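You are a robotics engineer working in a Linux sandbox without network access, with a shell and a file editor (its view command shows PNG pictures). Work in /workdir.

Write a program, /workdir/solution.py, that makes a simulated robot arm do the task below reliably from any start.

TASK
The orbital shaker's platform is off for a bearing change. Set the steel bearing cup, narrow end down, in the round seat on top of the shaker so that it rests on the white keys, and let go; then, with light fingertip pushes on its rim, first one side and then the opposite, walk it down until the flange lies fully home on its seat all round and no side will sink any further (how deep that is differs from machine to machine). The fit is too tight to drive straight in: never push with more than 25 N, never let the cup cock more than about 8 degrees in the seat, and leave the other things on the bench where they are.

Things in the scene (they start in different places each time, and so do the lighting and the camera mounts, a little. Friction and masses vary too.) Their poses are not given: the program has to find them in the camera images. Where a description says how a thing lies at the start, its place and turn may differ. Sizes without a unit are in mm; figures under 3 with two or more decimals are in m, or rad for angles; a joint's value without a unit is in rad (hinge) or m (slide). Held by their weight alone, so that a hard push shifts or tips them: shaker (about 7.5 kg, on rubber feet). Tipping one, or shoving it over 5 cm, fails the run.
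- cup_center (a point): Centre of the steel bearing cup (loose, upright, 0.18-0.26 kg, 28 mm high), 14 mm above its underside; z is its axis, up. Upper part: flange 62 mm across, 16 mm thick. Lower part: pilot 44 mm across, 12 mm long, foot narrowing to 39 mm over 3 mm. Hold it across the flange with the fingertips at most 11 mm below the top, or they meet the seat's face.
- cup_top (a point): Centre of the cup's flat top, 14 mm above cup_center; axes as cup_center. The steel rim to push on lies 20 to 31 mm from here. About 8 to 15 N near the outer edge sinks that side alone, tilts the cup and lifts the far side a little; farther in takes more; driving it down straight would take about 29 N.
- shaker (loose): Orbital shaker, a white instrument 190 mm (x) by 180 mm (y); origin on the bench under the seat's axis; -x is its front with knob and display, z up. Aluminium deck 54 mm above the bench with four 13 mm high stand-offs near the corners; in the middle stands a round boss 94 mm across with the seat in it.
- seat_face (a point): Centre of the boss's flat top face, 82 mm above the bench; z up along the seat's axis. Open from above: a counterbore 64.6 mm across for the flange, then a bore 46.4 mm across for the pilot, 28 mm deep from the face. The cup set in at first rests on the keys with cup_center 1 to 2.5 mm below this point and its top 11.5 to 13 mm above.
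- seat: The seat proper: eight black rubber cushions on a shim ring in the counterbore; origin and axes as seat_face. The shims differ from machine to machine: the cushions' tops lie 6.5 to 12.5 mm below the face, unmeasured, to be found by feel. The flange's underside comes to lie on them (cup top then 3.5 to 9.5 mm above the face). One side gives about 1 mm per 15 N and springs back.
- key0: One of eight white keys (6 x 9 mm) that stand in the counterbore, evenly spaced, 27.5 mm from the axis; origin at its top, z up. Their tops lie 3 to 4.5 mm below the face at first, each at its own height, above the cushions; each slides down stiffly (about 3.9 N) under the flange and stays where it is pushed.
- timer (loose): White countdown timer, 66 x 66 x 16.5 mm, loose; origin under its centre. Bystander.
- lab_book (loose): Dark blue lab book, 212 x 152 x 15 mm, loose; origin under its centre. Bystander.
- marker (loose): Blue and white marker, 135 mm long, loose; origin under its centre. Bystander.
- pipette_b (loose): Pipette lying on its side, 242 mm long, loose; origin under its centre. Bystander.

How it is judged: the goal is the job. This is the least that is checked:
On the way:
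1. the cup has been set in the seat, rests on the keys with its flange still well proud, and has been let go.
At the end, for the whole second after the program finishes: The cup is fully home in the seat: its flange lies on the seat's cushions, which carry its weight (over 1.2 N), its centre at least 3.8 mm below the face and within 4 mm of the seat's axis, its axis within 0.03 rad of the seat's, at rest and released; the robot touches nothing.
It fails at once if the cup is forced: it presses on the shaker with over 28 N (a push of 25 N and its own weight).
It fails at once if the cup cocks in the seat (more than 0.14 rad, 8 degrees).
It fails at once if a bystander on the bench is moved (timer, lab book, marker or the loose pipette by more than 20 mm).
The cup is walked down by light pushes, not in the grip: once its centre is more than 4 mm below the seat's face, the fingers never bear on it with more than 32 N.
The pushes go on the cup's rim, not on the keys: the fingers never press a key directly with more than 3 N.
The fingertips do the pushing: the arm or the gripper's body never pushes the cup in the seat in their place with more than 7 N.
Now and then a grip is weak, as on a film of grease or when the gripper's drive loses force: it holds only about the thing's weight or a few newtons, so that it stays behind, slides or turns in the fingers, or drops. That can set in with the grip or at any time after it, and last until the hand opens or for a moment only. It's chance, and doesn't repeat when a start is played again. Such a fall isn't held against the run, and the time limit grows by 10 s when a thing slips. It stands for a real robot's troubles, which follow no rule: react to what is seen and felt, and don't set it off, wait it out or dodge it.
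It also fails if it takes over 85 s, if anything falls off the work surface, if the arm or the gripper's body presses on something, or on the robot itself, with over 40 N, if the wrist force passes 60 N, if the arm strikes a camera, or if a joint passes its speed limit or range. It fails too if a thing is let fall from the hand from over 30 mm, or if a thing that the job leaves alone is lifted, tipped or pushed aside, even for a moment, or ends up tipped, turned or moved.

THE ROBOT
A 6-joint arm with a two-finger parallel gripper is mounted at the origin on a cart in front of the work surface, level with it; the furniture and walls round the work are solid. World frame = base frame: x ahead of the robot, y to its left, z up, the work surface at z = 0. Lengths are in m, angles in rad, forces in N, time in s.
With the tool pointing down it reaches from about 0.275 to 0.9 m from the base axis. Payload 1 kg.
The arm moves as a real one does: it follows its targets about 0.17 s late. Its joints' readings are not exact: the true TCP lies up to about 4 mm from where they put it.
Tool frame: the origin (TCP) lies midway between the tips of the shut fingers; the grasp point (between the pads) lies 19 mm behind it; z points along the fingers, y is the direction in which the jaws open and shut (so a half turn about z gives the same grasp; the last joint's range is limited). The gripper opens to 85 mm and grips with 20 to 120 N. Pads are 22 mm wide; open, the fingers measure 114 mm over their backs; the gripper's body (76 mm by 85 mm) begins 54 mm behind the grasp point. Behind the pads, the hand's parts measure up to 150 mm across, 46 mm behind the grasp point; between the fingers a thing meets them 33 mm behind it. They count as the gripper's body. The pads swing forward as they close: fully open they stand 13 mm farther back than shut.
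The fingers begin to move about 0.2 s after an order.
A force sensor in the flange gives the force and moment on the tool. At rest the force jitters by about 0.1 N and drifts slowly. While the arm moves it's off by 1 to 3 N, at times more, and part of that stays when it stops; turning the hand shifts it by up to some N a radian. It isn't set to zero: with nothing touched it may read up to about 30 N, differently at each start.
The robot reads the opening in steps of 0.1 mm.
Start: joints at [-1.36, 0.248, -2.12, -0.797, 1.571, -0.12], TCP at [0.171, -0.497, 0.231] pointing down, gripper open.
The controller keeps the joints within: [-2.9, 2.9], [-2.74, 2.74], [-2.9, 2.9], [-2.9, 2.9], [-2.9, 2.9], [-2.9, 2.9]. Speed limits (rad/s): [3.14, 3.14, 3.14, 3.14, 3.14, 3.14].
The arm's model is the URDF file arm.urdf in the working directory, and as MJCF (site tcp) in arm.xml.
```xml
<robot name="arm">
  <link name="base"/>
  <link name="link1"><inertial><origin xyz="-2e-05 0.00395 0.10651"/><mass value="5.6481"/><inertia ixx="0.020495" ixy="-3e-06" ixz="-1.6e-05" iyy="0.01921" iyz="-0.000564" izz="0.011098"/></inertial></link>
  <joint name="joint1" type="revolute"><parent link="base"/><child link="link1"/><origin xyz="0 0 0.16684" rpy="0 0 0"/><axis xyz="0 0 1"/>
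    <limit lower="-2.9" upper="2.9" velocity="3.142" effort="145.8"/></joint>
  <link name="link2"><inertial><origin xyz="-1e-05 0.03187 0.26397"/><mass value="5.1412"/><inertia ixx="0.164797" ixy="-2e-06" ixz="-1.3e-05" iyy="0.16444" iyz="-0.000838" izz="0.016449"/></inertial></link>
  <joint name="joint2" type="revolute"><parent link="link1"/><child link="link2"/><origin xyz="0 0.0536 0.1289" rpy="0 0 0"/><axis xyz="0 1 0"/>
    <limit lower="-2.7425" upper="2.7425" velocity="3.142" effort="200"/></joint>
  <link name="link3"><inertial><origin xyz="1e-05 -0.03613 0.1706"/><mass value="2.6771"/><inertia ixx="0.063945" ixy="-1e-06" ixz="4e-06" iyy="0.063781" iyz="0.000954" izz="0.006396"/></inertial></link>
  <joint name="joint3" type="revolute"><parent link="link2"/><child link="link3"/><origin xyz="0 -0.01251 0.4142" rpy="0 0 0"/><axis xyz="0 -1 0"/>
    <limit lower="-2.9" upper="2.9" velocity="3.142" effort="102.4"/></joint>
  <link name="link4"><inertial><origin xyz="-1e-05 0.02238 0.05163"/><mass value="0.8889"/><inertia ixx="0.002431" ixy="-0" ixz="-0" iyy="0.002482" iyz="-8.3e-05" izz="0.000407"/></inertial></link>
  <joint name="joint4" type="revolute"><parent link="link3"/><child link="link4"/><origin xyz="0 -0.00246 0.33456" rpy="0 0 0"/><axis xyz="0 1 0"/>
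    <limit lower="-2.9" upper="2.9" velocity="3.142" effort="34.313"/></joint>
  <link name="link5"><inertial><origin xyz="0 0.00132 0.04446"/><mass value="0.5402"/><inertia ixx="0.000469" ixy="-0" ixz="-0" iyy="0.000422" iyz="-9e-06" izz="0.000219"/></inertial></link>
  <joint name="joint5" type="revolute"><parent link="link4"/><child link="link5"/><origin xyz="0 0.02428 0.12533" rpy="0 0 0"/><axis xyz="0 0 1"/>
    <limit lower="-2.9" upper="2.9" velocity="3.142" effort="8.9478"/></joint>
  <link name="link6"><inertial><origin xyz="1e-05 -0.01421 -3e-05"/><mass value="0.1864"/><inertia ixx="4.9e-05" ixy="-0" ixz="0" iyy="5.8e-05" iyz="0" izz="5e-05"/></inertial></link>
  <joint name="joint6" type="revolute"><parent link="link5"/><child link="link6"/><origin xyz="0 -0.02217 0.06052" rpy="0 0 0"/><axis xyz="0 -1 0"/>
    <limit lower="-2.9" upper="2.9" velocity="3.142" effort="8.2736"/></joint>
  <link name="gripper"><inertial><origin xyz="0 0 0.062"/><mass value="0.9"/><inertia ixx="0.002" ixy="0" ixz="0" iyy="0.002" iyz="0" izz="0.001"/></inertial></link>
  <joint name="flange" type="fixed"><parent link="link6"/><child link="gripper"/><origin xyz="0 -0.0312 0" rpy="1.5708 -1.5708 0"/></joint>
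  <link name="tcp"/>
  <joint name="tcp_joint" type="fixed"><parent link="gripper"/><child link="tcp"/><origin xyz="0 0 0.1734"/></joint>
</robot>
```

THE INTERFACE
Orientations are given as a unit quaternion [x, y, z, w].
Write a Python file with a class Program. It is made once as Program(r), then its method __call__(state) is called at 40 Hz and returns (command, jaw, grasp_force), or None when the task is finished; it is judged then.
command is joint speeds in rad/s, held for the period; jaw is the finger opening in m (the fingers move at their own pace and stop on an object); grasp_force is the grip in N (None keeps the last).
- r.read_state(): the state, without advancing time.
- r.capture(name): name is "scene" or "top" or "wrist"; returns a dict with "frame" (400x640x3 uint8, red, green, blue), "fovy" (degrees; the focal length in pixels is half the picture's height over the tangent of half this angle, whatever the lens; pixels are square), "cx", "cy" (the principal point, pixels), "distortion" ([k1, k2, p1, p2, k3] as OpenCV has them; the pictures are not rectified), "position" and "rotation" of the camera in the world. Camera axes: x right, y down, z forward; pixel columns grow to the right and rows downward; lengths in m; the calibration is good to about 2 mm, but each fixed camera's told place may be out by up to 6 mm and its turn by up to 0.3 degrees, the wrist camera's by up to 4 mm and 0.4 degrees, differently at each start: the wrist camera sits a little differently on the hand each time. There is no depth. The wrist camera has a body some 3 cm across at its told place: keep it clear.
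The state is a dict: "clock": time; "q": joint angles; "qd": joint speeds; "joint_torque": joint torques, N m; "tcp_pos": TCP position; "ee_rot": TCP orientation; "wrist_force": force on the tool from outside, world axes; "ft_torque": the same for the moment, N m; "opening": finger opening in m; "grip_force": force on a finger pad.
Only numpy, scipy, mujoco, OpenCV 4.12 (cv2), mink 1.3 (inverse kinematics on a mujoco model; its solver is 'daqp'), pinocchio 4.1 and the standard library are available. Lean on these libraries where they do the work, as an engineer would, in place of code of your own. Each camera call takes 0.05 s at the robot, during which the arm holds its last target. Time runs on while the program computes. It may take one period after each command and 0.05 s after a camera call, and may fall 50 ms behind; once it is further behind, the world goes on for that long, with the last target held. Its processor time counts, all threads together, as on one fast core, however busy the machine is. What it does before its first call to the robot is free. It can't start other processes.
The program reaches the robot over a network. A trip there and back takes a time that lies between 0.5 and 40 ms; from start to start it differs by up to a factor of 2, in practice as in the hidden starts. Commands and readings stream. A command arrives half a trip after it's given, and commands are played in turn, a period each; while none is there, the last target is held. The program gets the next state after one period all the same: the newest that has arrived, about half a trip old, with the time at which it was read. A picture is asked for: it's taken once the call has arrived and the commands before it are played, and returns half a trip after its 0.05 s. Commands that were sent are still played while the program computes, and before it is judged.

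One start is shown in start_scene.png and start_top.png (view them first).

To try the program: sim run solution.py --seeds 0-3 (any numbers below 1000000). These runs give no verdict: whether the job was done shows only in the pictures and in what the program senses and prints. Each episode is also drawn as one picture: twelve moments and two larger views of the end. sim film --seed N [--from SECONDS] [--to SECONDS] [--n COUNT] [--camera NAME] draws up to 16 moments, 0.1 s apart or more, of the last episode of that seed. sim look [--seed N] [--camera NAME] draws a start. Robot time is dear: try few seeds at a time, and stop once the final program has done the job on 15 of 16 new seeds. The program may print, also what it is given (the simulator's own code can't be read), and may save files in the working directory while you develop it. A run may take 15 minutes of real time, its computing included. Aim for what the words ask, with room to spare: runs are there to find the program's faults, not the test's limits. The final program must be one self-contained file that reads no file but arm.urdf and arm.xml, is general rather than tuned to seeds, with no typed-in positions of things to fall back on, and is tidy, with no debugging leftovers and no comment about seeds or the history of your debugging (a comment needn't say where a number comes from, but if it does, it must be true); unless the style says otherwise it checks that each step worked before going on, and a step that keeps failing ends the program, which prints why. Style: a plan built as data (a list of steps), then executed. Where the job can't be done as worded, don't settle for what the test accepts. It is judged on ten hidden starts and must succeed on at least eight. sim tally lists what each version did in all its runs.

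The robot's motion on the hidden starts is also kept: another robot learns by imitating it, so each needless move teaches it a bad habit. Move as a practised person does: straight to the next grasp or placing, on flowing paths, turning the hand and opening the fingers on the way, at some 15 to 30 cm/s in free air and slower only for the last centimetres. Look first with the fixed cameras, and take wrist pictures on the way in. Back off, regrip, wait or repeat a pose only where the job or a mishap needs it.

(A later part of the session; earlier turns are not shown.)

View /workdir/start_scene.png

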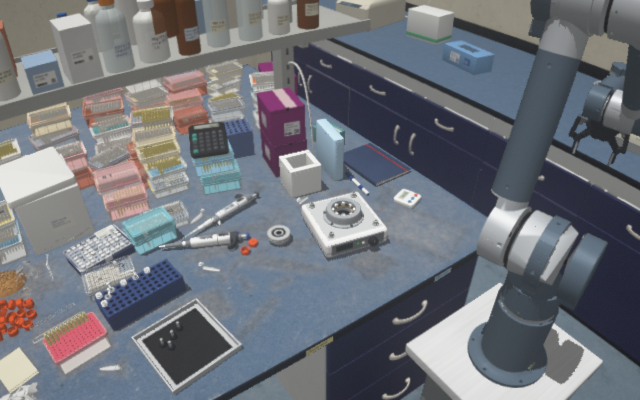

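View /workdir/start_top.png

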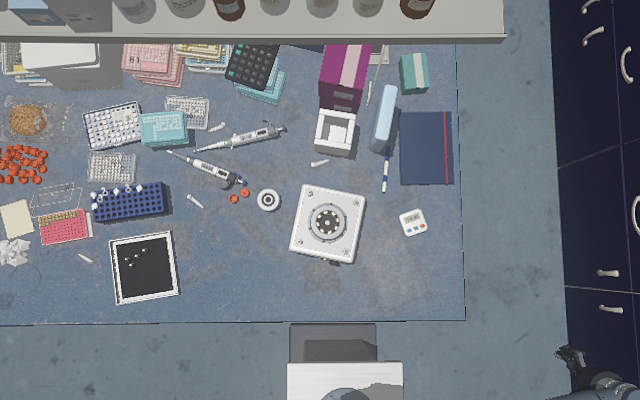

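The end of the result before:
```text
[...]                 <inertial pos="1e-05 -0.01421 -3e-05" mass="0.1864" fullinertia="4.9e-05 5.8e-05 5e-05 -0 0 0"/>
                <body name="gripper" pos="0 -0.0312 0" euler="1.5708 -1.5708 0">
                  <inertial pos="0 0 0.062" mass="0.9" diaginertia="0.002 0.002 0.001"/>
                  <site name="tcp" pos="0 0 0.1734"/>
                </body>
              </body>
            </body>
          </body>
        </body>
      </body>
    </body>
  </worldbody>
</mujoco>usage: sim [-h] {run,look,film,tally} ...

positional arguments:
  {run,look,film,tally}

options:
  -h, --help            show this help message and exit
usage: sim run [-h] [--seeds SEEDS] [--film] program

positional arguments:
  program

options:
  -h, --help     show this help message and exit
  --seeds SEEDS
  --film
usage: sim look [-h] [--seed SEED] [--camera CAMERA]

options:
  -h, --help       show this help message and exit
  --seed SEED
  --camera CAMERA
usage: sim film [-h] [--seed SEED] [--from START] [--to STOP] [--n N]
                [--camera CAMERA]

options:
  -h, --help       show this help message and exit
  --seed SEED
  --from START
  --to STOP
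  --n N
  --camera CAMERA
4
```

```bash
cd /workdir; for s in 1 2 3 4 5 6; do sim look --seed $s --camera top; done; sim look --seed 1 --camera wrist; ls pics; sim tally; python -c "import matplotlib; print('mpl')"; which python
```

```text
picture: /workdir/pics/look_1.png
picture: /workdir/pics/look_2.png
picture: /workdir/pics/look_3.png
picture: /workdir/pics/look_4.png
picture: /workdir/pics/look_5.png
picture: /workdir/pics/look_6.png
picture: /workdir/pics/look_7.png
look_1.png
look_2.png
look_3.png
look_4.png
look_5.png
look_6.png
look_7.png
no runs yet
/bin/python
Traceback (most recent call last):
  File "<string>", line 1, in <module>
    import matplotlib; print('mpl')
    ^^^^^^^^^^^^^^^^^
ModuleNotFoundError: No module named 'matplotlib'
```

```bash
cd /workdir; python -c "
import cv2,numpy as np
im=[cv2.imread(f'pics/look_{i}.png') for i in range(1,8)]
print([i.shape for i in im])
cv2.imwrite('m.png',np.vstack([np.hstack(im[0:2]),np.hstack(im[2:4]),np.hstack(im[4:6])]))"
```

View /workdir/m.png

View /workdir/pics/look_7.png

```text
[(400, 640, 3), (400, 640, 3), (400, 640, 3), (400, 640, 3), (400, 640, 3), (400, 640, 3), (400, 640, 3)]
```

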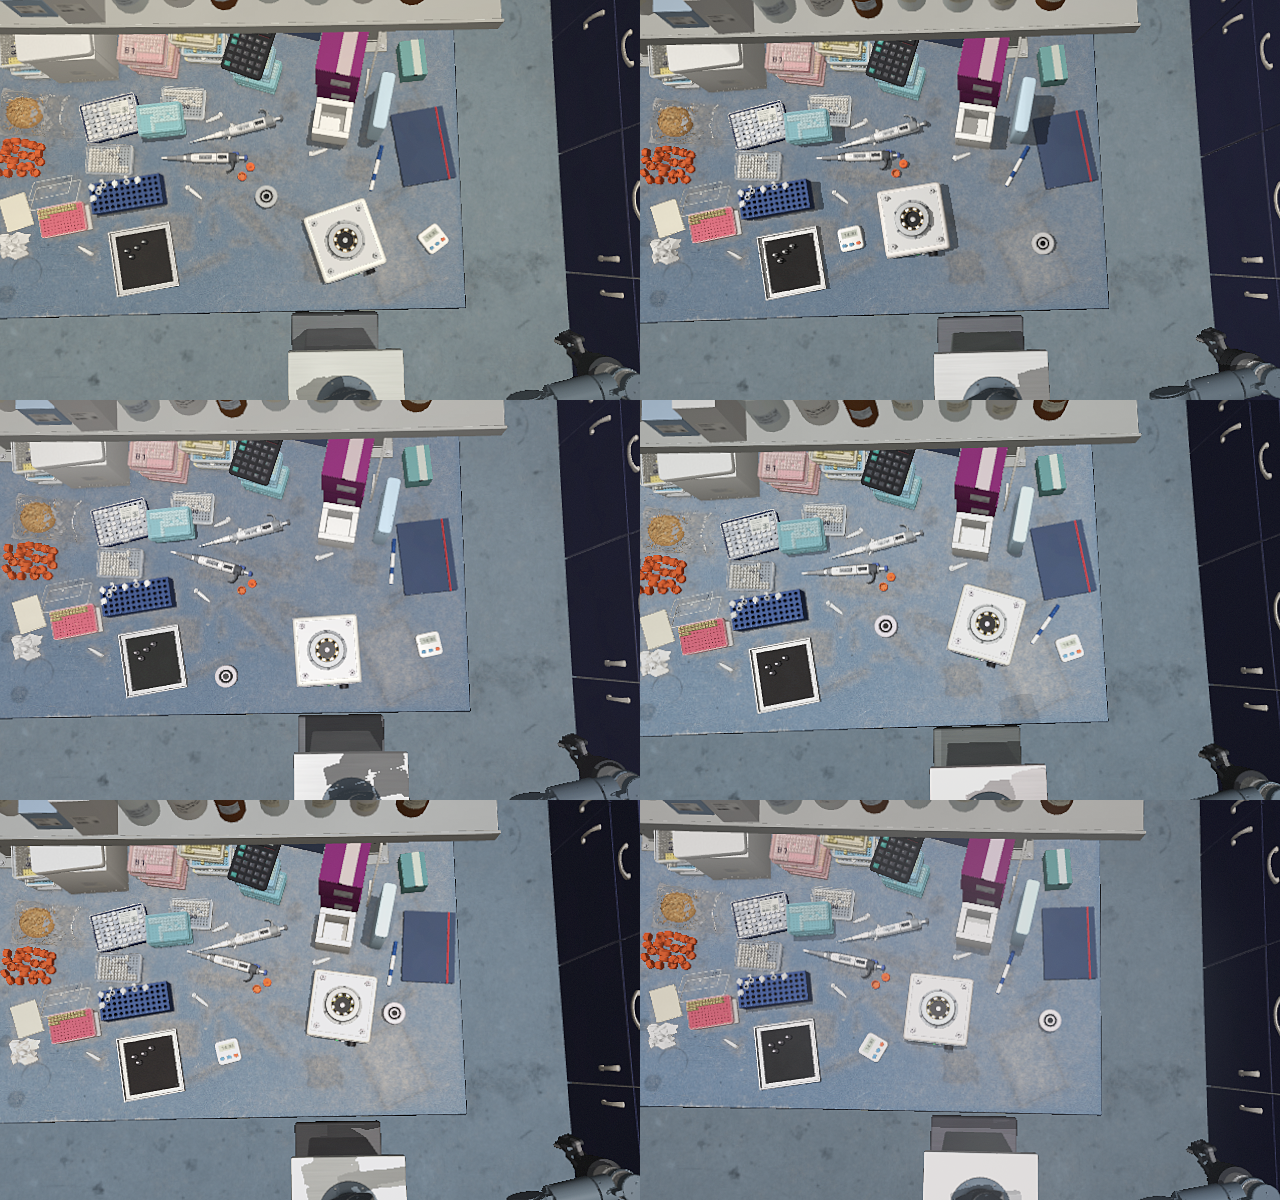

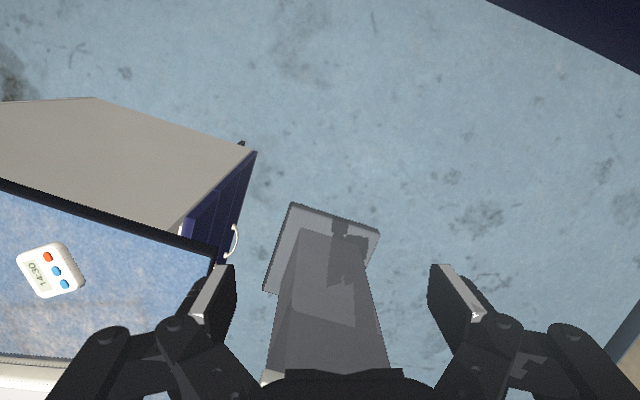

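```bash
cd /workdir; mkdir -p d; cat > cap.py <<'E'
import pickle,time,numpy as np
class Program:
    def __init__(s,r):
        d={n:r.capture(n) for n in('top','scene','wrist')}
        d['state']=r.read_state()
        np.set_printoptions(precision=4,suppress=True)
        for n in('top','scene','wrist'): print(n,{k:v for k,v in d[n].items() if k!='frame'})
        print(d['state'])
        pickle.dump(d,open(f'/workdir/d/cap_{time.time_ns()}.pkl','wb'))
    def __call__(s,st): return None
E
sim run cap.py --seeds 0-1; ls d
```

```text
seed 0: ran (1.45 s)
  peaks (forces smoothed over 0.04 s; joint_speed as a share of its limit): {'wrist_N': 0.6, 'joint_speed': 0.01}
  printed:
    top {'fovy': 42.85537572674274, 'cx': 316.77229899780093, 'cy': 205.16529061267352, 'distortion': array([0.0395, 0.    , 0.    , 0.    , 0.    ]), 'position': array([0.4273, 0.0976, 1.4461]), 'rotation': array([ 0.707 , -0.7051,  0.0393, -0.0382])}
    scene {'fovy': 46.07058263536059, 'cx': 324.59850192465524, 'cy': 203.3193234615864, 'distortion': array([-0.1313,  0.    ,  0.    ,  0.    ,  0.    ]), 'position': array([-0.2536,  0.658 ,  0.8269]), 'rotation': array([-0.3904,  0.8059, -0.3948,  0.2054])}
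    wrist {'fovy': 61.96300557258236, 'cx': 315.1195779374755, 'cy': 200.01628210966572, 'distortion': array([-0.0622,  0.    ,  0.    ,  0.    ,  0.    ]), 'position': array([ 0.2052, -0.5638,  0.3637]), 'rotation': array([-0.1625,  0.9734,  0.1592, -0.026 ])}
    {'clock': 0.15, 'q': array([-1.3601,  0.2533, -2.1267, -0.791 ,  1.5708, -0.1201]), 'qd': array([-0.0012,  0.0096, -0.0138,  0.0132, -0.0011, -0.0002]), 'joint_torque': array([ -0.0678, -21.1702,  11.984 ,  -3.4108,   0.0128,   0.0046]), 'tcp_pos': array([ 0.1695, -0.4918,  0.2245]), 'ee_rot': array([ 0.8138, -0.581 , -0.0067, -0.0061]), 'wrist_force': array([  3.9963,   7.512 , -12.1531]), 'ft_torque': array([ 0.226 , -0.0127,  0.0673]), 'grip_force': 0.0, 'opening': 0.085359}
seed 1: ran (1.45 s)
  peaks (forces smoothed over 0.04 s; joint_speed as a share of its limit): {'wrist_N': 0.6, 'joint_speed': 0.01}
  printed:
    top {'fovy': 42.85537572674274, 'cx': 316.77229899780093, 'cy': 205.16529061267352, 'distortion': array([0.0395, 0.    , 0.    , 0.    , 0.    ]), 'position': array([0.4271, 0.0869, 1.4416]), 'rotation': array([-0.6997,  0.7131, -0.0324,  0.0286])}
    scene {'fovy': 46.07058263536059, 'cx': 324.59850192465524, 'cy': 203.3193234615864, 'distortion': array([-0.1313,  0.    ,  0.    ,  0.    ,  0.    ]), 'position': array([-0.2375,  0.6764,  0.8296]), 'rotation': array([-0.41  ,  0.7954, -0.3954,  0.207 ])}
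    wrist {'fovy': 61.96300557258236, 'cx': 315.1195779374755, 'cy': 200.01628210966572, 'distortion': array([-0.0622,  0.    ,  0.    ,  0.    ,  0.    ]), 'position': array([ 0.2052, -0.5638,  0.3637]), 'rotation': array([-0.1625,  0.9734,  0.1592, -0.026 ])}
    {'clock': 0.15, 'q': array([-1.3601,  0.2533, -2.1267, -0.791 ,  1.5708, -0.1201]), 'qd': array([-0.0006,  0.0104, -0.013 ,  0.0142, -0.0009, -0.0009]), 'joint_torque': array([ -0.0664, -21.1613,  11.9843,  -3.4044,   0.0108,  -0.0017]), 'tcp_pos': array([ 0.1695, -0.4918,  0.2245]), 'ee_rot': array([ 0.8138, -0.581 , -0.0067, -0.0061]), 'wrist_force': array([ 0.9282, -7.0632, -2.7655]), 'ft_torque': array([ 0.003 , -0.0094,  0.0085]), 'grip_force': 0.0, 'opening': 0.085359}
2 run
cap_1799219654325207496.pkl
cap_1799219655428392549.pkl
```

```bash
cd /workdir; cat > t.py <<'E'
import pickle,glob,cv2,numpy as np
from scipy.spatial.transform import Rotation as R
np.set_printoptions(precision=4,suppress=True)
d=pickle.load(open(sorted(glob.glob('d/cap*'))[0],'rb'))
s=d['state'];Rt=R.from_quat(s['ee_rot']);w=d['wrist']
print(Rt.inv().apply(w['position']-s['tcp_pos']),(Rt.inv()*R.from_quat(w['rotation'])).as_matrix(),Rt.as_matrix())
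a=cv2.resize(d['top']['frame'][160:280,230:390,::-1],None,fx=6,fy=6,interpolation=cv2.INTER_CUBIC)
b=cv2.resize(d['scene']['frame'][170:270,240:400,::-1],None,fx=6,fy=6,interpolation=cv2.INTER_CUBIC)
cv2.imwrite('m.png',np.vstack([a,b]))
E
python t.py
```

View /workdir/m.png

```text
[ 0.0772 -0.0107 -0.1406] [[-0.0002 -0.9535 -0.3013]
 [ 1.     -0.0005  0.001 ]
 [-0.0011 -0.3013  0.9535]] [[ 0.3248 -0.9458 -0.0038]
 [-0.9456 -0.3248  0.0177]
 [-0.018  -0.0022 -0.9998]]
```

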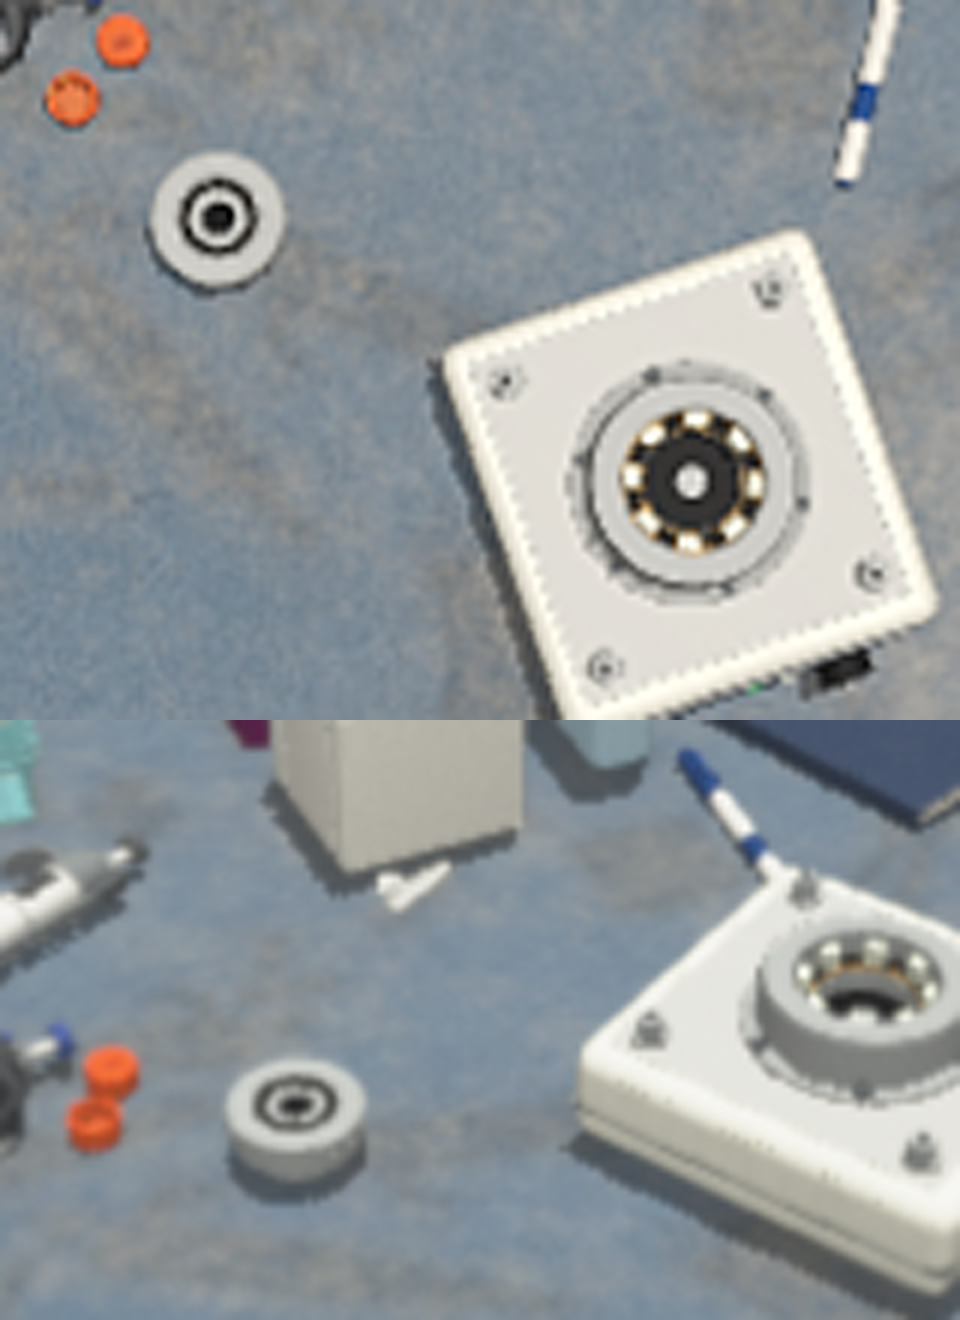

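```bash
cd /workdir; for s in $(seq 7 24); do sim look --seed $s --camera top; done >/dev/null; for s in 2 3 4; do sim look --seed $s --camera wrist; done; cat > t.py <<'E'
import pickle,glob,cv2,numpy as np
from scipy.spatial.transform import Rotation as R
ims=[cv2.imread(f'pics/look_{i}.png')[100:330,140:480] for i in range(8,26)]
cv2.imwrite('m.png',np.vstack([np.hstack(ims[i:i+3]) for i in range(0,18,3)]))
o=[]
for i in (7,26,27):
    im=cv2.imread(f'pics/look_{i}.png')
    o.append(cv2.resize(np.hstack([im[250:335,170:255],im[250:335,415:500]]),None,fx=6,fy=6,interpolation=cv2.INTER_CUBIC))
cv2.imwrite('m2.png',np.vstack(o))
E
python t.py
```

View /workdir/m.png

View /workdir/m2.png

```text
picture: /workdir/pics/look_26.png
picture: /workdir/pics/look_27.png
picture: /workdir/pics/look_28.png
```

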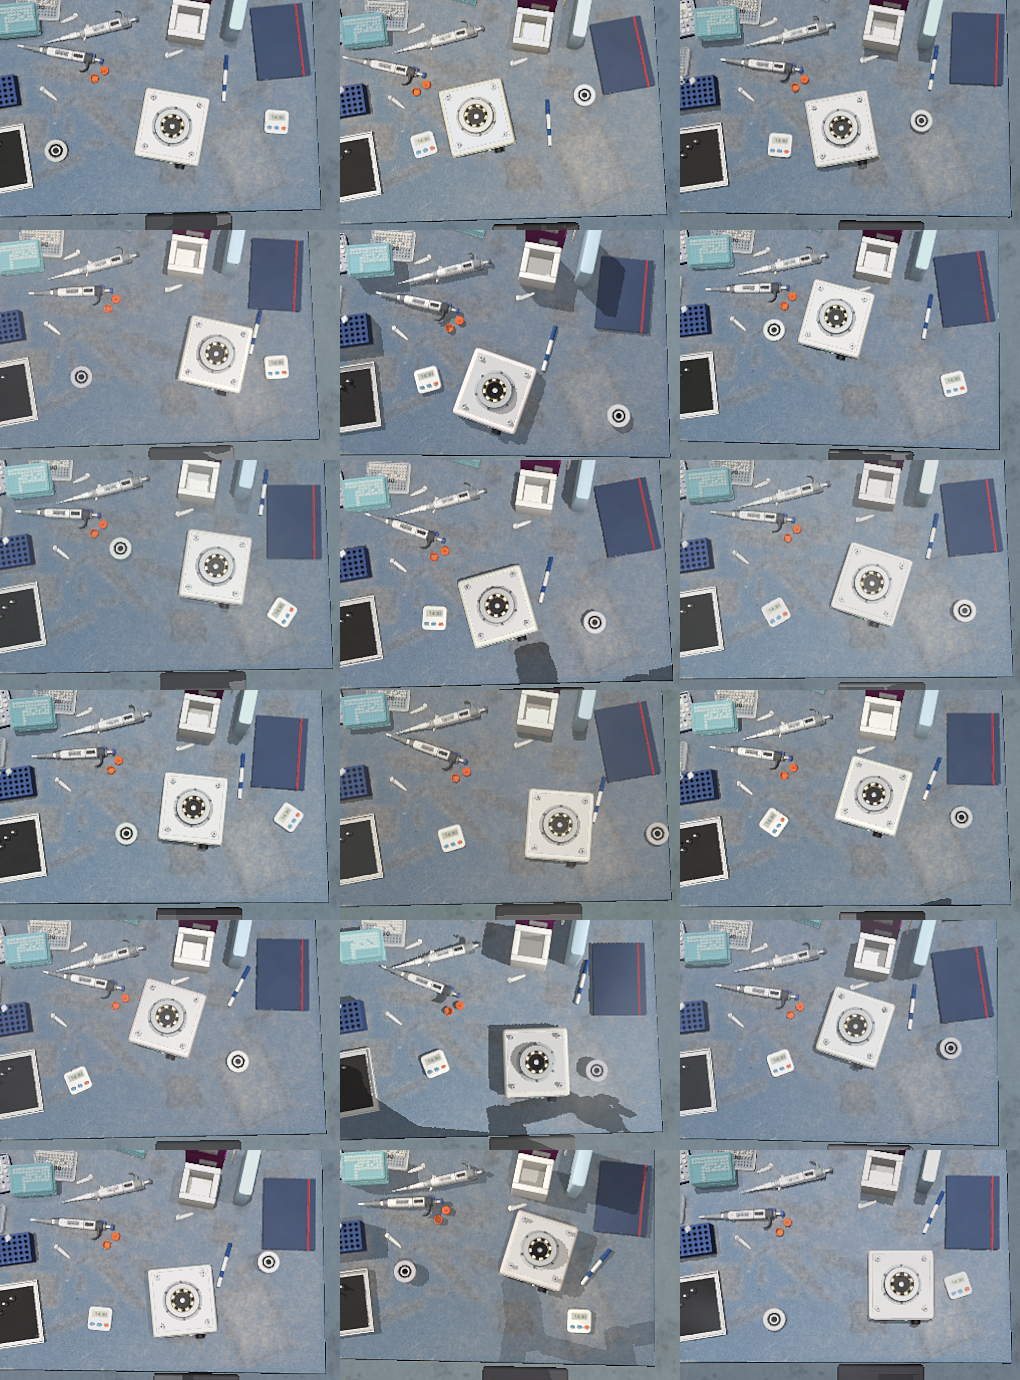

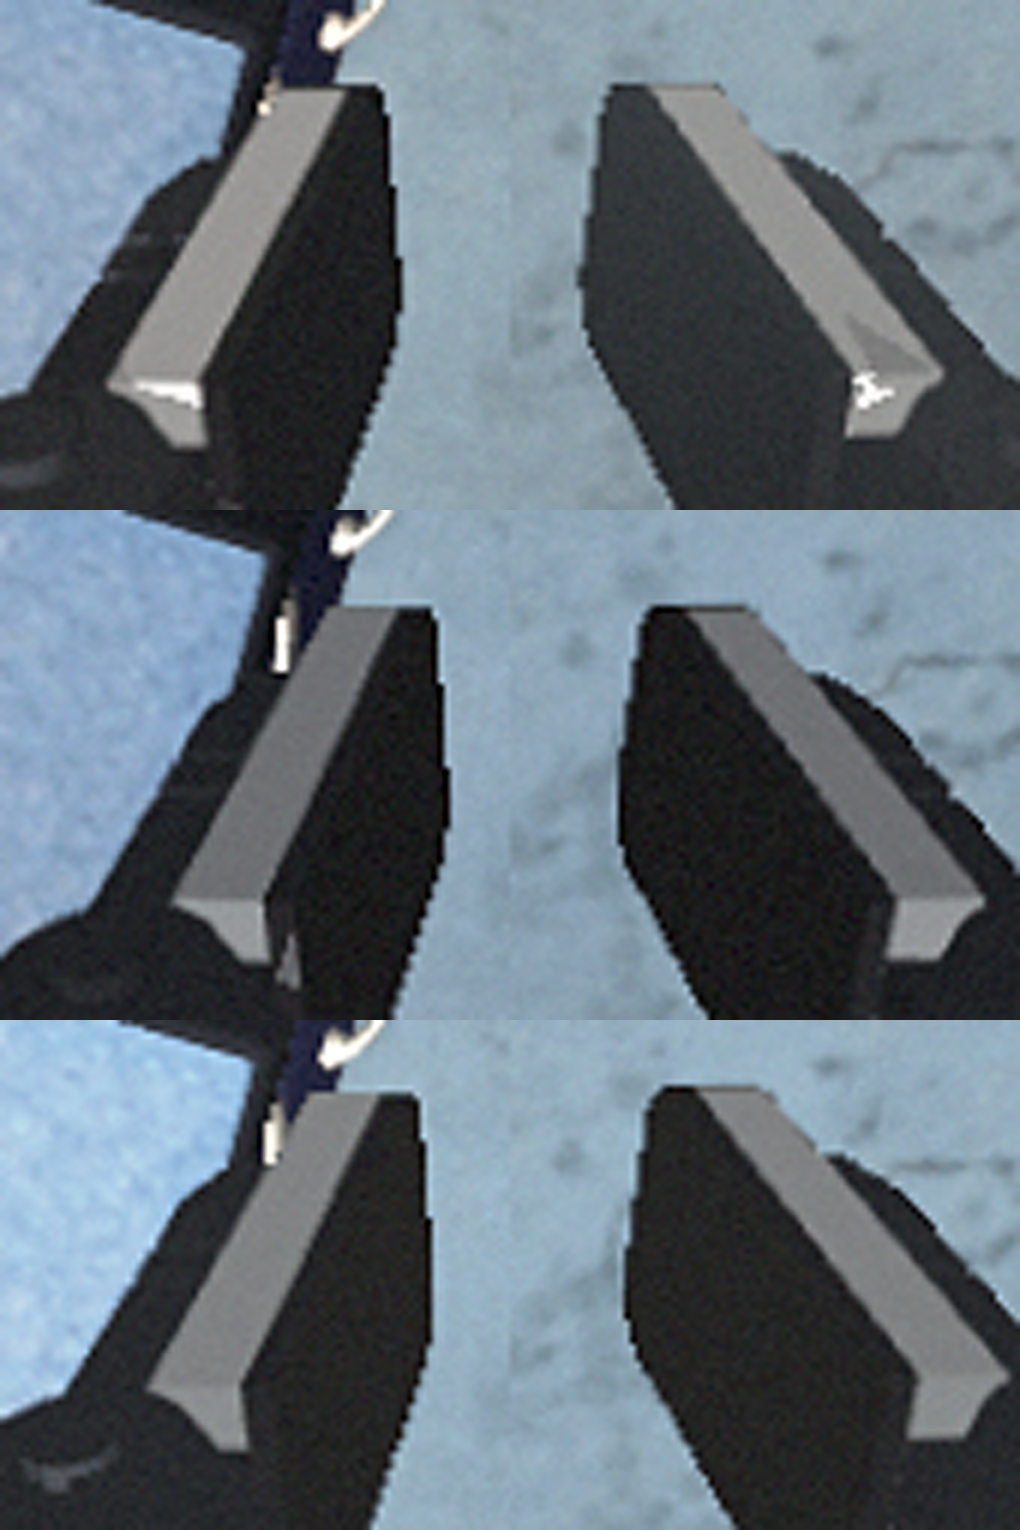

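```bash
cd /workdir; cat > vis.py <<'E'
import cv2, numpy as np
from scipy.optimize import least_squares
from scipy.ndimage import map_coordinates
from scipy.spatial.transform import Rotation
MM=1e-3
class View:
    def __init__(self, shot):
        self.rgb = shot["frame"]
        self.gray = cv2.cvtColor(self.rgb, cv2.COLOR_RGB2GRAY).astype(np.float32)
        self.focal = self.gray.shape[0] / 2 / np.tan(np.radians(shot["fovy"]) / 2)
        self.K = np.array([[self.focal, 0, shot["cx"]], [0, self.focal, shot["cy"]], [0, 0, 1]])
        self.dist = np.asarray(shot["distortion"], float)
        self.pos = np.array(shot["position"], float)
        self.rot = Rotation.from_quat(shot["rotation"]).as_matrix()
    def project(self, points):
        local = (points - self.pos) @ self.rot
        x, y = local[..., 0] / local[..., 2], local[..., 1] / local[..., 2]
        k1, k2, p1, p2, k3 = self.dist
        r2 = x * x + y * y
        g = 1 + r2 * (k1 + r2 * (k2 + r2 * k3))
        u = x * g + 2 * p1 * x * y + p2 * (r2 + 2 * x * x)
        v = y * g + 2 * p2 * x * y + p1 * (r2 + 2 * y * y)
        return np.stack([u, v], -1) * self.focal + self.K[:2, 2]
    def plan(self, centre, half, step, image=None):
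        n=int(round(half/step)); t=np.arange(-n,n+1)*step
        g=np.stack(np.broadcast_arrays(t[:,None],t[None,:],0.),-1)+centre
        uv=self.project(g).astype(np.float32)
        return cv2.remap(self.gray if image is None else image,uv,None,cv2.INTER_LINEAR,borderMode=cv2.BORDER_REPLICATE),g
def bullseye(bands,step):
    n=int(bands[-1][0]*MM/step); t=np.arange(-n,n+1)*step/MM; r=np.hypot(t[:,None],t[None,:])
    T=np.array([b[1] for b in bands],np.float32)[np.minimum(np.searchsorted([b[0] for b in bands],r),len(bands)-1)]
    return cv2.GaussianBlur(T,(0,0),0.8),n
CUP=[(7.5,0),(12.5,1),(18,0),(31,1),(33,.5)]
SEAT=[(8,.9),(23,0),(32,.5),(44,.9)]
def spot(v,bands,c,half,step):
    im,g=v.plan(c,half,step);T,n=bullseye(bands,step)
    s=cv2.matchTemplate(im,T,cv2.TM_CCOEFF_NORMED)
    i,j=np.unravel_index(s.argmax(),s.shape); b=s[i,j]
    s[max(i-15,0):i+15,max(j-15,0):j+15]=0
    return g[i+n,j+n],b,s.max()
E
cat > t.py <<'E'
import pickle,glob,time
from vis import *
np.set_printoptions(precision=4,suppress=True)
d=pickle.load(open(sorted(glob.glob('d/cap*'))[0],'rb'))
for i in list(range(1,7))+list(range(8,26)):
    sh=dict(d['top']);sh['frame']=cv2.imread(f'pics/look_{i}.png')[...,::-1].copy();v=View(sh)
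    t=time.process_time()
    print(i,spot(v,CUP,np.array([.5,0,.028]),.42,.002),spot(v,SEAT,np.array([.5,0,.078]),.42,.002),round(time.process_time()-t,3))
s=d['state'];Rt=Rotation.from_quat(s['ee_rot']).as_matrix()
o=[]
for i in (7,26,27):
    sh=dict(d['wrist']);im=cv2.imread(f'pics/look_{i}.png');v=View(sh)
    big=cv2.resize(im,None,fx=6,fy=6,interpolation=cv2.INTER_CUBIC)
    for sg in(-1,1):
        P=np.array([[11,sg*48,-13],[11,sg*42.7,-13],[-11,sg*42.7,-13],[-11,sg*42.7,-50]])*MM
        uv=v.project(P@Rt.T+s['tcp_pos'])
        cv2.polylines(big,[((uv+.5)*6).astype(np.int32)],False,(0,0,255))
    o.append(np.hstack([big[1500:2010,1020:1530],big[1500:2010,2490:3000]]))
cv2.imwrite('m2.png',np.vstack(o))
E
python t.py
```

View /workdir/m2.png

```text
1 (array([0.578, 0.22 , 0.028]), np.float32(0.9198072), np.float32(0.38168174)) (array([0.452, 0.004, 0.078]), np.float32(0.81807166), np.float32(0.51988244)) 0.055
2 (array([ 0.44 , -0.156,  0.028]), np.float32(0.910554), np.float32(0.3615045)) (array([0.512, 0.202, 0.078]), np.float32(0.7491455), np.float32(0.5402505)) 0.057
3 (array([0.36 , 0.332, 0.028]), np.float32(0.8634946), np.float32(0.43846604)) (array([0.426, 0.054, 0.078]), np.float32(0.72936183), np.float32(0.52108186)) 0.053
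4 (array([0.496, 0.278, 0.028]), np.float32(0.91851205), np.float32(0.37176195)) (array([ 0.496, -0.002,  0.078]), np.float32(0.82556117), np.float32(0.5350892)) 0.053
5 (array([ 0.524, -0.136,  0.028]), np.float32(0.8920551), np.float32(0.42925063)) (array([0.546, 0.01 , 0.078]), np.float32(0.7775208), np.float32(0.49908632)) 0.053
6 (array([ 0.504, -0.18 ,  0.028]), np.float32(0.9100232), np.float32(0.40579382)) (array([0.54 , 0.13 , 0.078]), np.float32(0.7840065), np.float32(0.5212495)) 0.054
8 (array([0.518, 0.278, 0.028]), np.float32(0.4255033), np.float32(0.38586026)) (array([0.49 , 0.092, 0.078]), np.float32(0.79605347), np.float32(0.49116233)) 0.05
9 (array([ 0.576, -0.11 ,  0.028]), np.float32(0.93312067), np.float32(0.3697731)) (array([0.52 , 0.19 , 0.078]), np.float32(0.7866799), np.float32(0.49929234)) 0.054
10 (array([ 0.504, -0.1  ,  0.028]), np.float32(0.89913905), np.float32(0.3585603)) (array([0.488, 0.122, 0.078]), np.float32(0.7732737), np.float32(0.6253255)) 0.054
11 (array([0.44 , 0.344, 0.028]), np.float32(0.9208359), np.float32(0.43964297)) (array([ 0.496, -0.026,  0.078]), np.float32(0.7397727), np.float32(0.5045545)) 0.054
12 (array([ 0.324, -0.196,  0.028]), np.float32(0.9118978), np.float32(0.40773818)) (array([0.4  , 0.142, 0.078]), np.float32(0.8197755), np.float32(0.5342284)) 0.056
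13 (array([0.57 , 0.31 , 0.028]), np.float32(0.92228013), np.float32(0.39253905)) (array([0.598, 0.134, 0.078]), np.float32(0.7499331), np.float32(0.6709691)) 0.063
14 (array([0.6  , 0.236, 0.028]), np.float32(0.9281593), np.float32(0.43537852)) (array([ 0.542, -0.026,  0.078]), np.float32(0.73896044), np.float32(0.5538683)) 0.056
15 (array([ 0.388, -0.132,  0.028]), np.float32(0.8889867), np.float32(0.4013261)) (array([0.438, 0.134, 0.078]), np.float32(0.79034775), np.float32(0.6041556)) 0.056
16 (array([ 0.42 , -0.216,  0.028]), np.float32(0.8858259), np.float32(0.42717162)) (array([0.498, 0.04 , 0.078]), np.float32(0.78278637), np.float32(0.5496012)) 0.052
17 (array([0.448, 0.22 , 0.028]), np.float32(0.8884881), np.float32(0.44727245)) (array([0.512, 0.036, 0.078]), np.float32(0.7975822), np.float32(0.60254526)) 0.056
18 (array([ 0.436, -0.308,  0.028]), np.float32(0.86801034), np.float32(0.4168922)) (array([ 0.466, -0.036,  0.078]), np.float32(0.78710747), np.float32(0.59907657)) 0.051
19 (array([ 0.484, -0.21 ,  0.028]), np.float32(0.9337848), np.float32(0.39343047)) (array([0.548, 0.034, 0.078]), np.float32(0.7803087), np.float32(0.48316818)) 0.053
20 (array([ 0.446, -0.088,  0.028]), np.float32(0.89868295), np.float32(0.43051642)) (array([0.57 , 0.104, 0.078]), np.float32(0.7601201), np.float32(0.4960698)) 0.056
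21 (array([ 0.42 , -0.14 ,  0.028]), np.float32(0.8727317), np.float32(0.3689744)) (array([0.446, 0.028, 0.078]), np.float32(0.7969082), np.float32(0.6198548)) 0.041
22 (array([ 0.482, -0.18 ,  0.028]), np.float32(0.9014228), np.float32(0.38354832)) (array([0.546, 0.082, 0.078]), np.float32(0.76171577), np.float32(0.5098192)) 0.037
23 (array([ 0.526, -0.176,  0.028]), np.float32(0.90085393), np.float32(0.4273201)) (array([0.426, 0.066, 0.078]), np.float32(0.8063937), np.float32(0.51502365)) 0.038
24 (array([0.512, 0.388, 0.028]), np.float32(0.7482587), np.float32(0.43802333)) (array([0.56 , 0.018, 0.078]), np.float32(0.7959848), np.float32(0.5745688)) 0.039
25 (array([0.378, 0.31 , 0.028]), np.float32(0.9275532), np.float32(0.42693636)) (array([ 0.468, -0.04 ,  0.078]), np.float32(0.8071558), np.float32(0.569033)) 0.043
```

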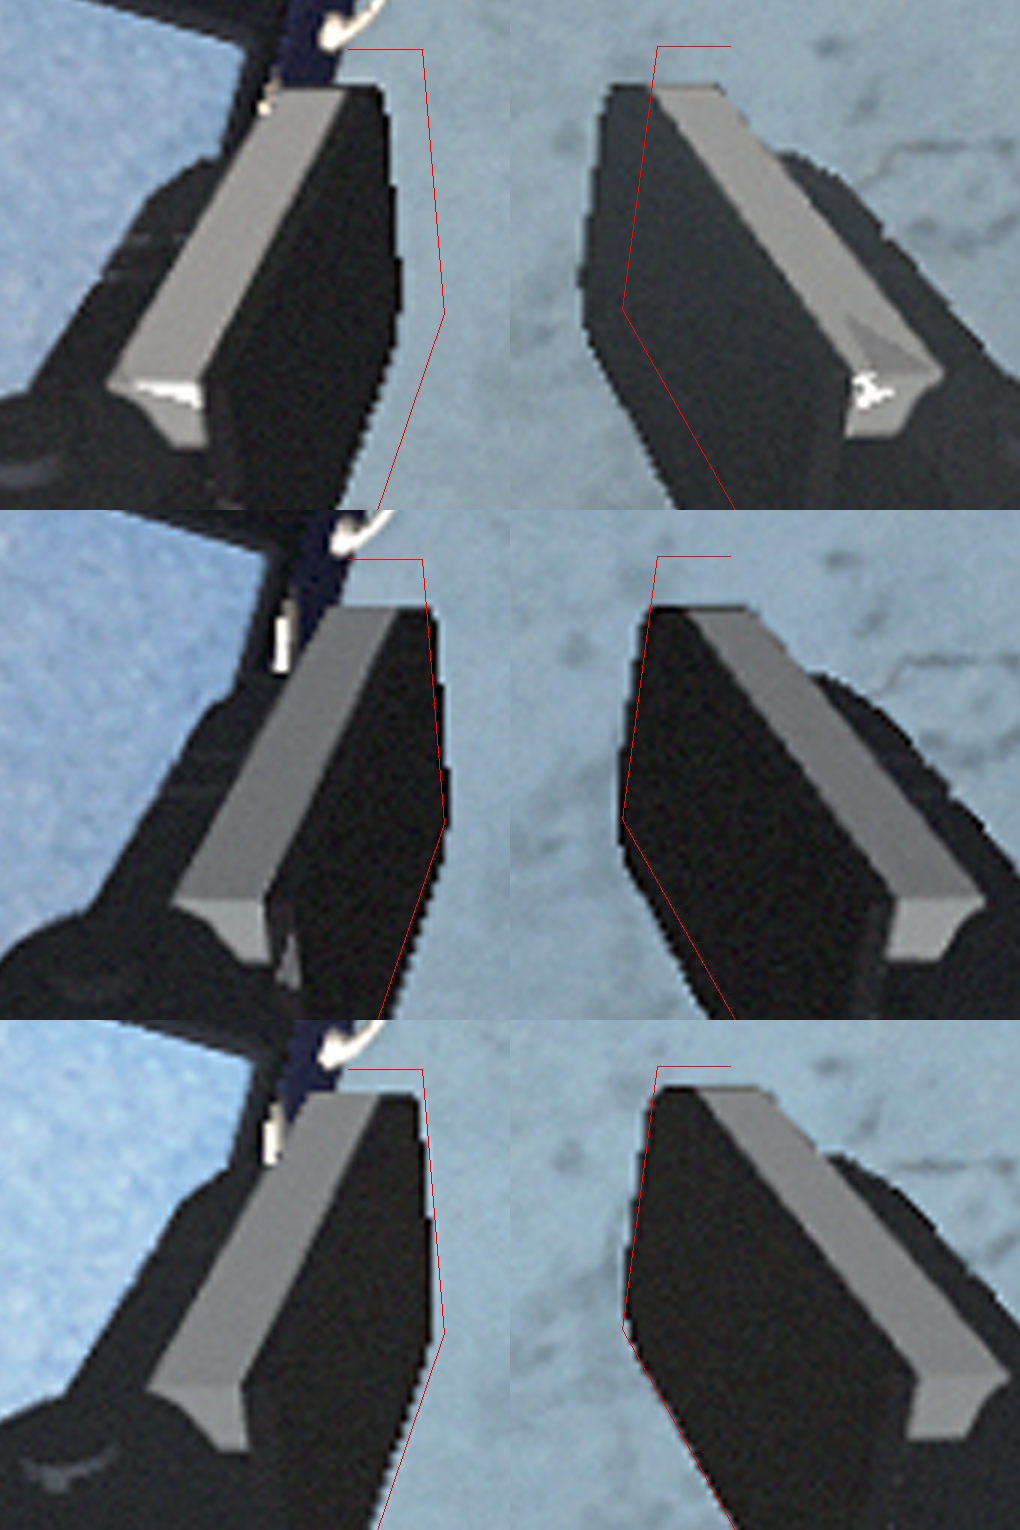

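```bash
cd /workdir; for s in $(seq 5 36); do sim look --seed $s --camera wrist; done | tail -1; cat >> vis.py <<'E'

def edge_hits(view, uv, normal, reach):
    """Strongest dark-to-light step along each normal: offset in pixels and strength."""
    t = np.arange(-reach - 1, reach + 1.01, 0.5)
    p = uv[:, None] + t[None, :, None] * normal[:, None]
    line = map_coordinates(view.gray, [p[..., 1], p[..., 0]], order=1, mode="nearest")
    slope = line[:, 4:] - line[:, :-4] + line[:, 3:-1] - line[:, 1:-3]
    k = np.clip(slope.argmax(1), 1, slope.shape[1] - 2); n = np.arange(len(k))
    a, b, c = slope[n, k - 1], slope[n, k], slope[n, k + 1]
    frac = np.clip(0.5 * (a - c) / np.minimum(a - 2 * b + c, -1e-6), -1, 1)
    return t[2:-2][k] + 0.5 * frac, b/2
E
cat > t.py <<'E'
import pickle,glob,time
from vis import *
np.set_printoptions(precision=2,suppress=True,linewidth=150)
d=pickle.load(open(sorted(glob.glob('d/cap*'))[0],'rb'))
s=d['state'];Rt=Rotation.from_quat(s['ee_rot']).as_matrix()
def model(g,o=42.7):
    # g: ztip, stripe offset, halfwidth, tip-front x
    P=[];T=[];L=[];I=[]
    for sg in(-1,1):
        for k,(a,b,light,n) in enumerate([((6,o,g[0]),(-6,o,g[0]),(0,-1,0),12),((-11,o,-20),(-11,o,-42),(0,-1,0),12),((11,o+g[1],-17),(11,o+g[1],-46),(0,1,0),12),((g[2],o+.7,g[0]),(g[2],o+1.6,g[0]),(1,0,0),3)]):
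            f=np.array([1,sg,1]);p=np.linspace(a,b,n)*f;P+=list(p);T+=[p[-1]-p[0]]*n;L+=[np.array(light)*f]*n;I+=[k+4*(sg>0)]*n
    return np.array(P)*MM,np.array(T)*MM,np.array(L)*MM,np.array(I)
def px(v,x,P): return v.project((P-x*MM)@Rt.T+s['tcp_pos'])
obs=[]
for i in [7,26,27,28]+list(range(29,61)):
    sh=dict(d['wrist']);sh['frame']=cv2.imread(f'pics/look_{i}.png')[...,::-1].copy();v=View(sh)
    P,T,L,I=model([-13,2,9]);x=np.zeros(3)
    for reach in(12,5,2.5):
        uv=px(v,x,P);t=px(v,x,P+T*.01)-uv;n=np.stack([t[:,1],-t[:,0]],1);n/=np.linalg.norm(n,axis=1)[:,None]
        n*=np.sign(((px(v,x,P+L)-uv)*n).sum(1))[:,None]
        off,st=edge_hits(v,uv,n,reach);hit=uv+off[:,None]*n
        r=least_squares(lambda x:((px(v,x,P)-hit)*n).sum(1),x,loss='cauchy',f_scale=reach/4);x=r.x
    print(i,x,np.array([np.median(r.fun[I==k]) for k in range(8)]),np.array([np.median(st[I==k]) for k in range(8)]).round());obs.append((v,hit,n,x))
X=np.array([o[3] for o in obs]);print(X.mean(0),X.std(0),np.linalg.norm(X-X.mean(0),axis=1).max())
E
python t.py
```

```bash
cd /workdir; cat vis.py > probe.py; cat >> probe.py <<'E'
import mujoco,pickle,time
DT=.025
class Program:
    def __init__(s,r):
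        s.r=r;s.m=mujoco.MjModel.from_xml_path('arm.xml');s.d=mujoco.MjData(s.m);s.log=[];s.pics=[];s.jaw=.085;s.gf=40;s.g=s.run();s.st=r.read_state();s.q=s.st['q'].copy();print(s.st['clock'],s.q)
    def fk(s,q):
        s.d.qpos[:]=q;mujoco.mj_kinematics(s.m,s.d);mujoco.mj_comPos(s.m,s.d);return s.d.site_xpos[0].copy(),s.d.site_xmat[0].reshape(3,3).copy()
    def ik(s,p,R):
        q=s.q.copy();J=np.zeros((6,6))
        for _ in range(3):
            a,b=s.fk(q);mujoco.mj_jacSite(s.m,s.d,J[:3],J[3:],0)
            q+=np.linalg.solve(J,np.r_[p-a,Rotation.from_matrix(R@b.T).as_rotvec()])
        return q
    def move(s,p,yaw,T,pics=(),lin=False):
        p0,R0=s.fk(s.q);R=Rotation.from_euler('xz',[np.pi,yaw]).as_matrix();w=Rotation.from_matrix(R@R0.T).as_rotvec();n=int(T/DT)
        for i in range(1,n+1):
            u=i/n;u=u if lin else u**3*(10-15*u+6*u*u)
            yield s.ik(p0+u*(p-p0),Rotation.from_rotvec(w*u).as_matrix()@R0)
            if i in pics:s.pic()
    def pic(s): s.pics.append((s.r.capture('wrist'),s.st,s.r.read_state()))
    def wait(s,T):
        for i in range(int(T/DT)):yield s.q
    def run(s):
        v=View(s.r.capture('top'));s.pic()
        c=spot(v,CUP,np.array([.5,.05,.028]),.48,.002)[0];e=spot(v,SEAT,np.array([.5,.05,.078]),.48,.002)[0];s.c=c;s.e=e
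        u=(e-c)*[1,1,0];u/=np.linalg.norm(u);yaw=np.arctan2(u[1],u[0]);Z=np.array([0,0,1.])
        yield from s.move(c+Z*.10,yaw,3,(90,100,110));yield from s.wait(.6);s.pic()
        yield from s.move(c+Z*.03,yaw,.8);yield from s.wait(.6);s.pic()
        yield from s.move(c-Z*.014,yaw,.8);yield from s.wait(.4);s.pic()
        s.jaw=0.;yield from s.wait(1.);s.pic()
        yield from s.move(c+Z*.10,yaw,.8);yield from s.wait(.4);s.pic()
        yield from s.move(e+Z*.05-u*.07,yaw,1.,(25,));yield from s.wait(.6);s.pic()
        yield from s.move(e+Z*.05,yaw,.6);yield from s.wait(.6);s.pic()
        yield from s.move(e+Z*.047,yaw,.025);yield from s.wait(.8)
        yield from s.move(e+Z*.043,yaw,1,lin=True);yield from s.wait(.6)
        yield from s.move(e+Z*.047,yaw,1,lin=True);yield from s.wait(.6)
        pickle.dump((s.log,s.pics,c,e),open('/workdir/d/probe.pkl','wb'))
    def __call__(s,st):
        s.st=st;q=next(s.g,None)
        if q is None:return None
        v=(q-s.q)/DT;s.q=q;s.log.append((st,q,s.fk(q)[0],s.jaw));return v,s.jaw,s.gf
E
sim run probe.py --seeds 1
```

```text
picture: /workdir/pics/look_60.png
7 [ 1.8   3.11 -1.19] [ 0.37  0.4   0.58 -0.68  0.09  0.56  0.39 -0.51] [130. 112.  83. 123.  83.  88.  69.  87.]
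26 [ 3.36 -0.09 -2.17] [ 0.04  0.72  0.25 -0.72  0.23  0.26  0.62 -0.44] [140. 107.  64. 116. 102. 103.  63. 110.]
27 [ 0.08  0.29 -0.24] [ 0.4   0.61  0.53 -0.09 -0.01  0.72  0.22 -0.8 ] [142. 102.  72. 117. 107. 104.  72. 103.]
28 [-0.39  0.35 -4.91] [ 0.31  0.51  0.52 -0.02 -0.03  0.65  0.22 -0.97] [130. 101.  60.  97.  93.  94.  60. 112.]
29 [-2.23 -0.57 -3.56] [ 0.18  1.19  0.15 -1.55  0.05  0.31  0.42 -0.61] [167. 123.  62. 123. 115. 118.  74. 158.]
30 [ 0.3  -0.8   0.96] [ 0.35  0.53  0.56  0.05 -0.01  0.72  0.35 -0.64] [128.  98.  68. 101. 107.  95.  68. 121.]
31 [ 0.35  1.52 -0.74] [ 0.16  0.57  0.37 -0.09  0.05  0.69  0.3  -0.95] [138. 110.  57. 114. 105. 100.  59. 113.]
32 [ 1.36  1.86 -0.6 ] [-0.    0.89  0.18 -1.38  0.12  0.4   0.48 -0.17] [148. 117.  73. 129. 113. 112.  71. 129.]
33 [ 0.33 -1.16 -0.8 ] [ 0.18  0.79  0.36 -1.04  0.08  0.44  0.41 -0.66] [118.  90.  48.  96.  95.  87.  51.  92.]
34 [ 2.64  2.91 -3.7 ] [ 0.48  0.35  0.61 -0.58  0.05  0.5   0.39 -0.42] [119.  96.  71. 108.  94.  92.  81. 110.]
35 [ 3.59 -0.65 -2.9 ] [-0.03  0.9   0.17 -1.39  0.17  0.32  0.52 -0.18] [148. 110.  74. 119. 102.  96.  74. 114.]
36 [-1.04  0.75  0.56] [ 0.19  0.61  0.6  -0.62  0.08  0.57  0.37 -0.46] [157. 120.  73. 127. 117. 117.  76. 143.]
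37 [ 0.48 -1.55 -0.04] [ 0.06  0.97  0.23 -1.23  0.18  0.38  0.43 -0.34] [124.  98.  68.  98. 106.  97.  66.  91.]
38 [ 2.01 -0.49 -1.15] [ 0.25  0.47  0.64 -0.15  0.04  0.53  0.36 -0.62] [108.  85.  56.  89.  76.  72.  51.  78.]
39 [-0.42  4.05  0.78] [ 0.28  0.49  0.51 -0.25  0.06  0.54  0.35 -1.03] [104.  91.  61.  94.  83.  86.  62.  89.]
40 [2.35 1.14 0.35] [ 0.14  0.76  0.31 -0.58  0.02  0.35  0.35 -0.14] [109.  84.  53. 106.  81.  85.  53.  73.]
41 [-2.03  1.15  0.84] [-0.02  1.09  0.22 -1.81  0.27  0.23  0.7  -0.64] [147. 111.  73. 119. 110. 114.  75. 142.]
42 [ 2.75 -0.14  0.94] [ 0.18  1.    0.2  -1.1   0.03  0.46  0.39 -0.08] [129.  94.  64. 113. 107.  95.  66.  96.]
43 [ 1.46  2.54 -1.71] [ 0.02  0.71  0.23 -1.43  0.09  0.28  0.61 -0.17] [ 98.  85.  44.  97. 115. 113.  76. 127.]
44 [ 0.08  0.25 -0.38] [ 0.35  0.55  0.5  -0.01 -0.05  0.73  0.25 -0.74] [ 83.  66.  98.  72.  77.  78. 104.  88.]
45 [-0.93  0.33 -0.71] [ 0.13  0.89  0.24 -1.4   0.07  0.52  0.48 -0.29] [155. 113.  81. 125. 115. 110.  81. 139.]
46 [ 1.76 -0.09 -3.1 ] [ 0.19  0.61  0.46 -0.42  0.08  0.63  0.48 -0.21] [137. 102.  66. 110. 100. 102.  65. 115.]
47 [1.17 0.1  1.6 ] [ 0.08  0.73  0.22 -1.54  0.16  0.37  0.41 -0.24] [147. 109.  75. 132. 114.  93.  76. 120.]
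48 [-2.65  3.43 -3.25] [ 0.41  0.46  0.47 -1.2  -0.    0.69  0.37 -1.05] [149. 112.  70. 123. 125. 118.  65. 147.]
49 [ 2.01  2.95 -1.33] [ 0.32  0.42  0.82  0.03 -0.02  0.8   0.23 -0.73] [134. 108.  82. 125. 100. 107.  81. 102.]
50 [ 3.42  1.28 -0.69] [ 0.18  0.67  0.47 -0.59  0.03  0.38  0.41 -0.25] [147. 118.  71. 137. 108. 114.  74. 121.]
51 [ 0.19 -1.94 -3.11] [ 0.11  0.89  0.2  -1.12  0.13  0.44  0.65 -0.66] [154. 117.  86. 114. 117. 111.  87. 105.]
52 [-1.34  2.18 -3.28] [ 0.06  0.73  0.35 -0.75  0.2   0.26  0.64 -0.72] [147. 110.  83. 116. 117. 118.  85. 130.]
53 [2.31 0.1  0.13] [ 0.29  0.34  0.88 -0.2  -0.03  0.95  0.25 -0.79] [126.  98.  65. 108.  97. 100.  68.  97.]
54 [ 2.53  0.38 -3.48] [ 0.23  0.58  1.   -0.62  0.11  0.68  0.47 -0.39] [134. 102. 101. 107.  95. 101. 104. 110.]
55 [-1.58 -2.39 -1.33] [-0.06  0.83  0.04 -1.31  0.24  0.26  0.61 -0.21] [149. 115.  73. 110. 123. 106.  73. 138.]
56 [ 0.14  0.95 -0.05] [ 0.11  1.07  0.34 -1.4   0.03  0.37  0.31 -0.22] [155. 112.  66. 123. 115. 118.  66. 141.]
57 [-2.99  0.33 -2.49] [ 0.12  0.87  0.19 -2.12  0.06  0.35  0.38 -0.78] [133. 102.  93.  99.  98. 103.  93. 107.]
58 [ 2.71  2.06 -1.08] [ 0.11  0.69  0.3  -0.68  0.15  0.42  0.54 -0.36] [142. 108.  78. 127. 110. 103.  80. 124.]
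59 [ 2.79 -0.37 -4.46] [ 0.32  0.29  0.71  0.05 -0.04  0.65  0.3  -0.83] [140. 104.  57. 109. 101. 104.  58. 114.]
60 [ 0.09 -1.11 -3.91] [ 0.33  0.46  0.4  -1.02 -0.01  0.61  0.41 -0.83] [154. 118.  71. 117. 114. 112.  72. 119.]
[ 0.74  0.63 -1.39] [1.79 1.53 1.72] 4.7715922460067475
```

```text
seed 1: ran (17.1 s, 0.08 s of it while the program computed)
  peaks (forces smoothed over 0.04 s; joint_speed as a share of its limit): {'wrist_N': 43.4, 'joint_speed': 0.58}
  printed:
    0.0 [-1.36008229  0.25334711 -2.12681131 -0.79086693  1.57080011 -0.12009886]
seed 1 drawn, picture: /workdir/pics/film_3_1.png
1 run
```

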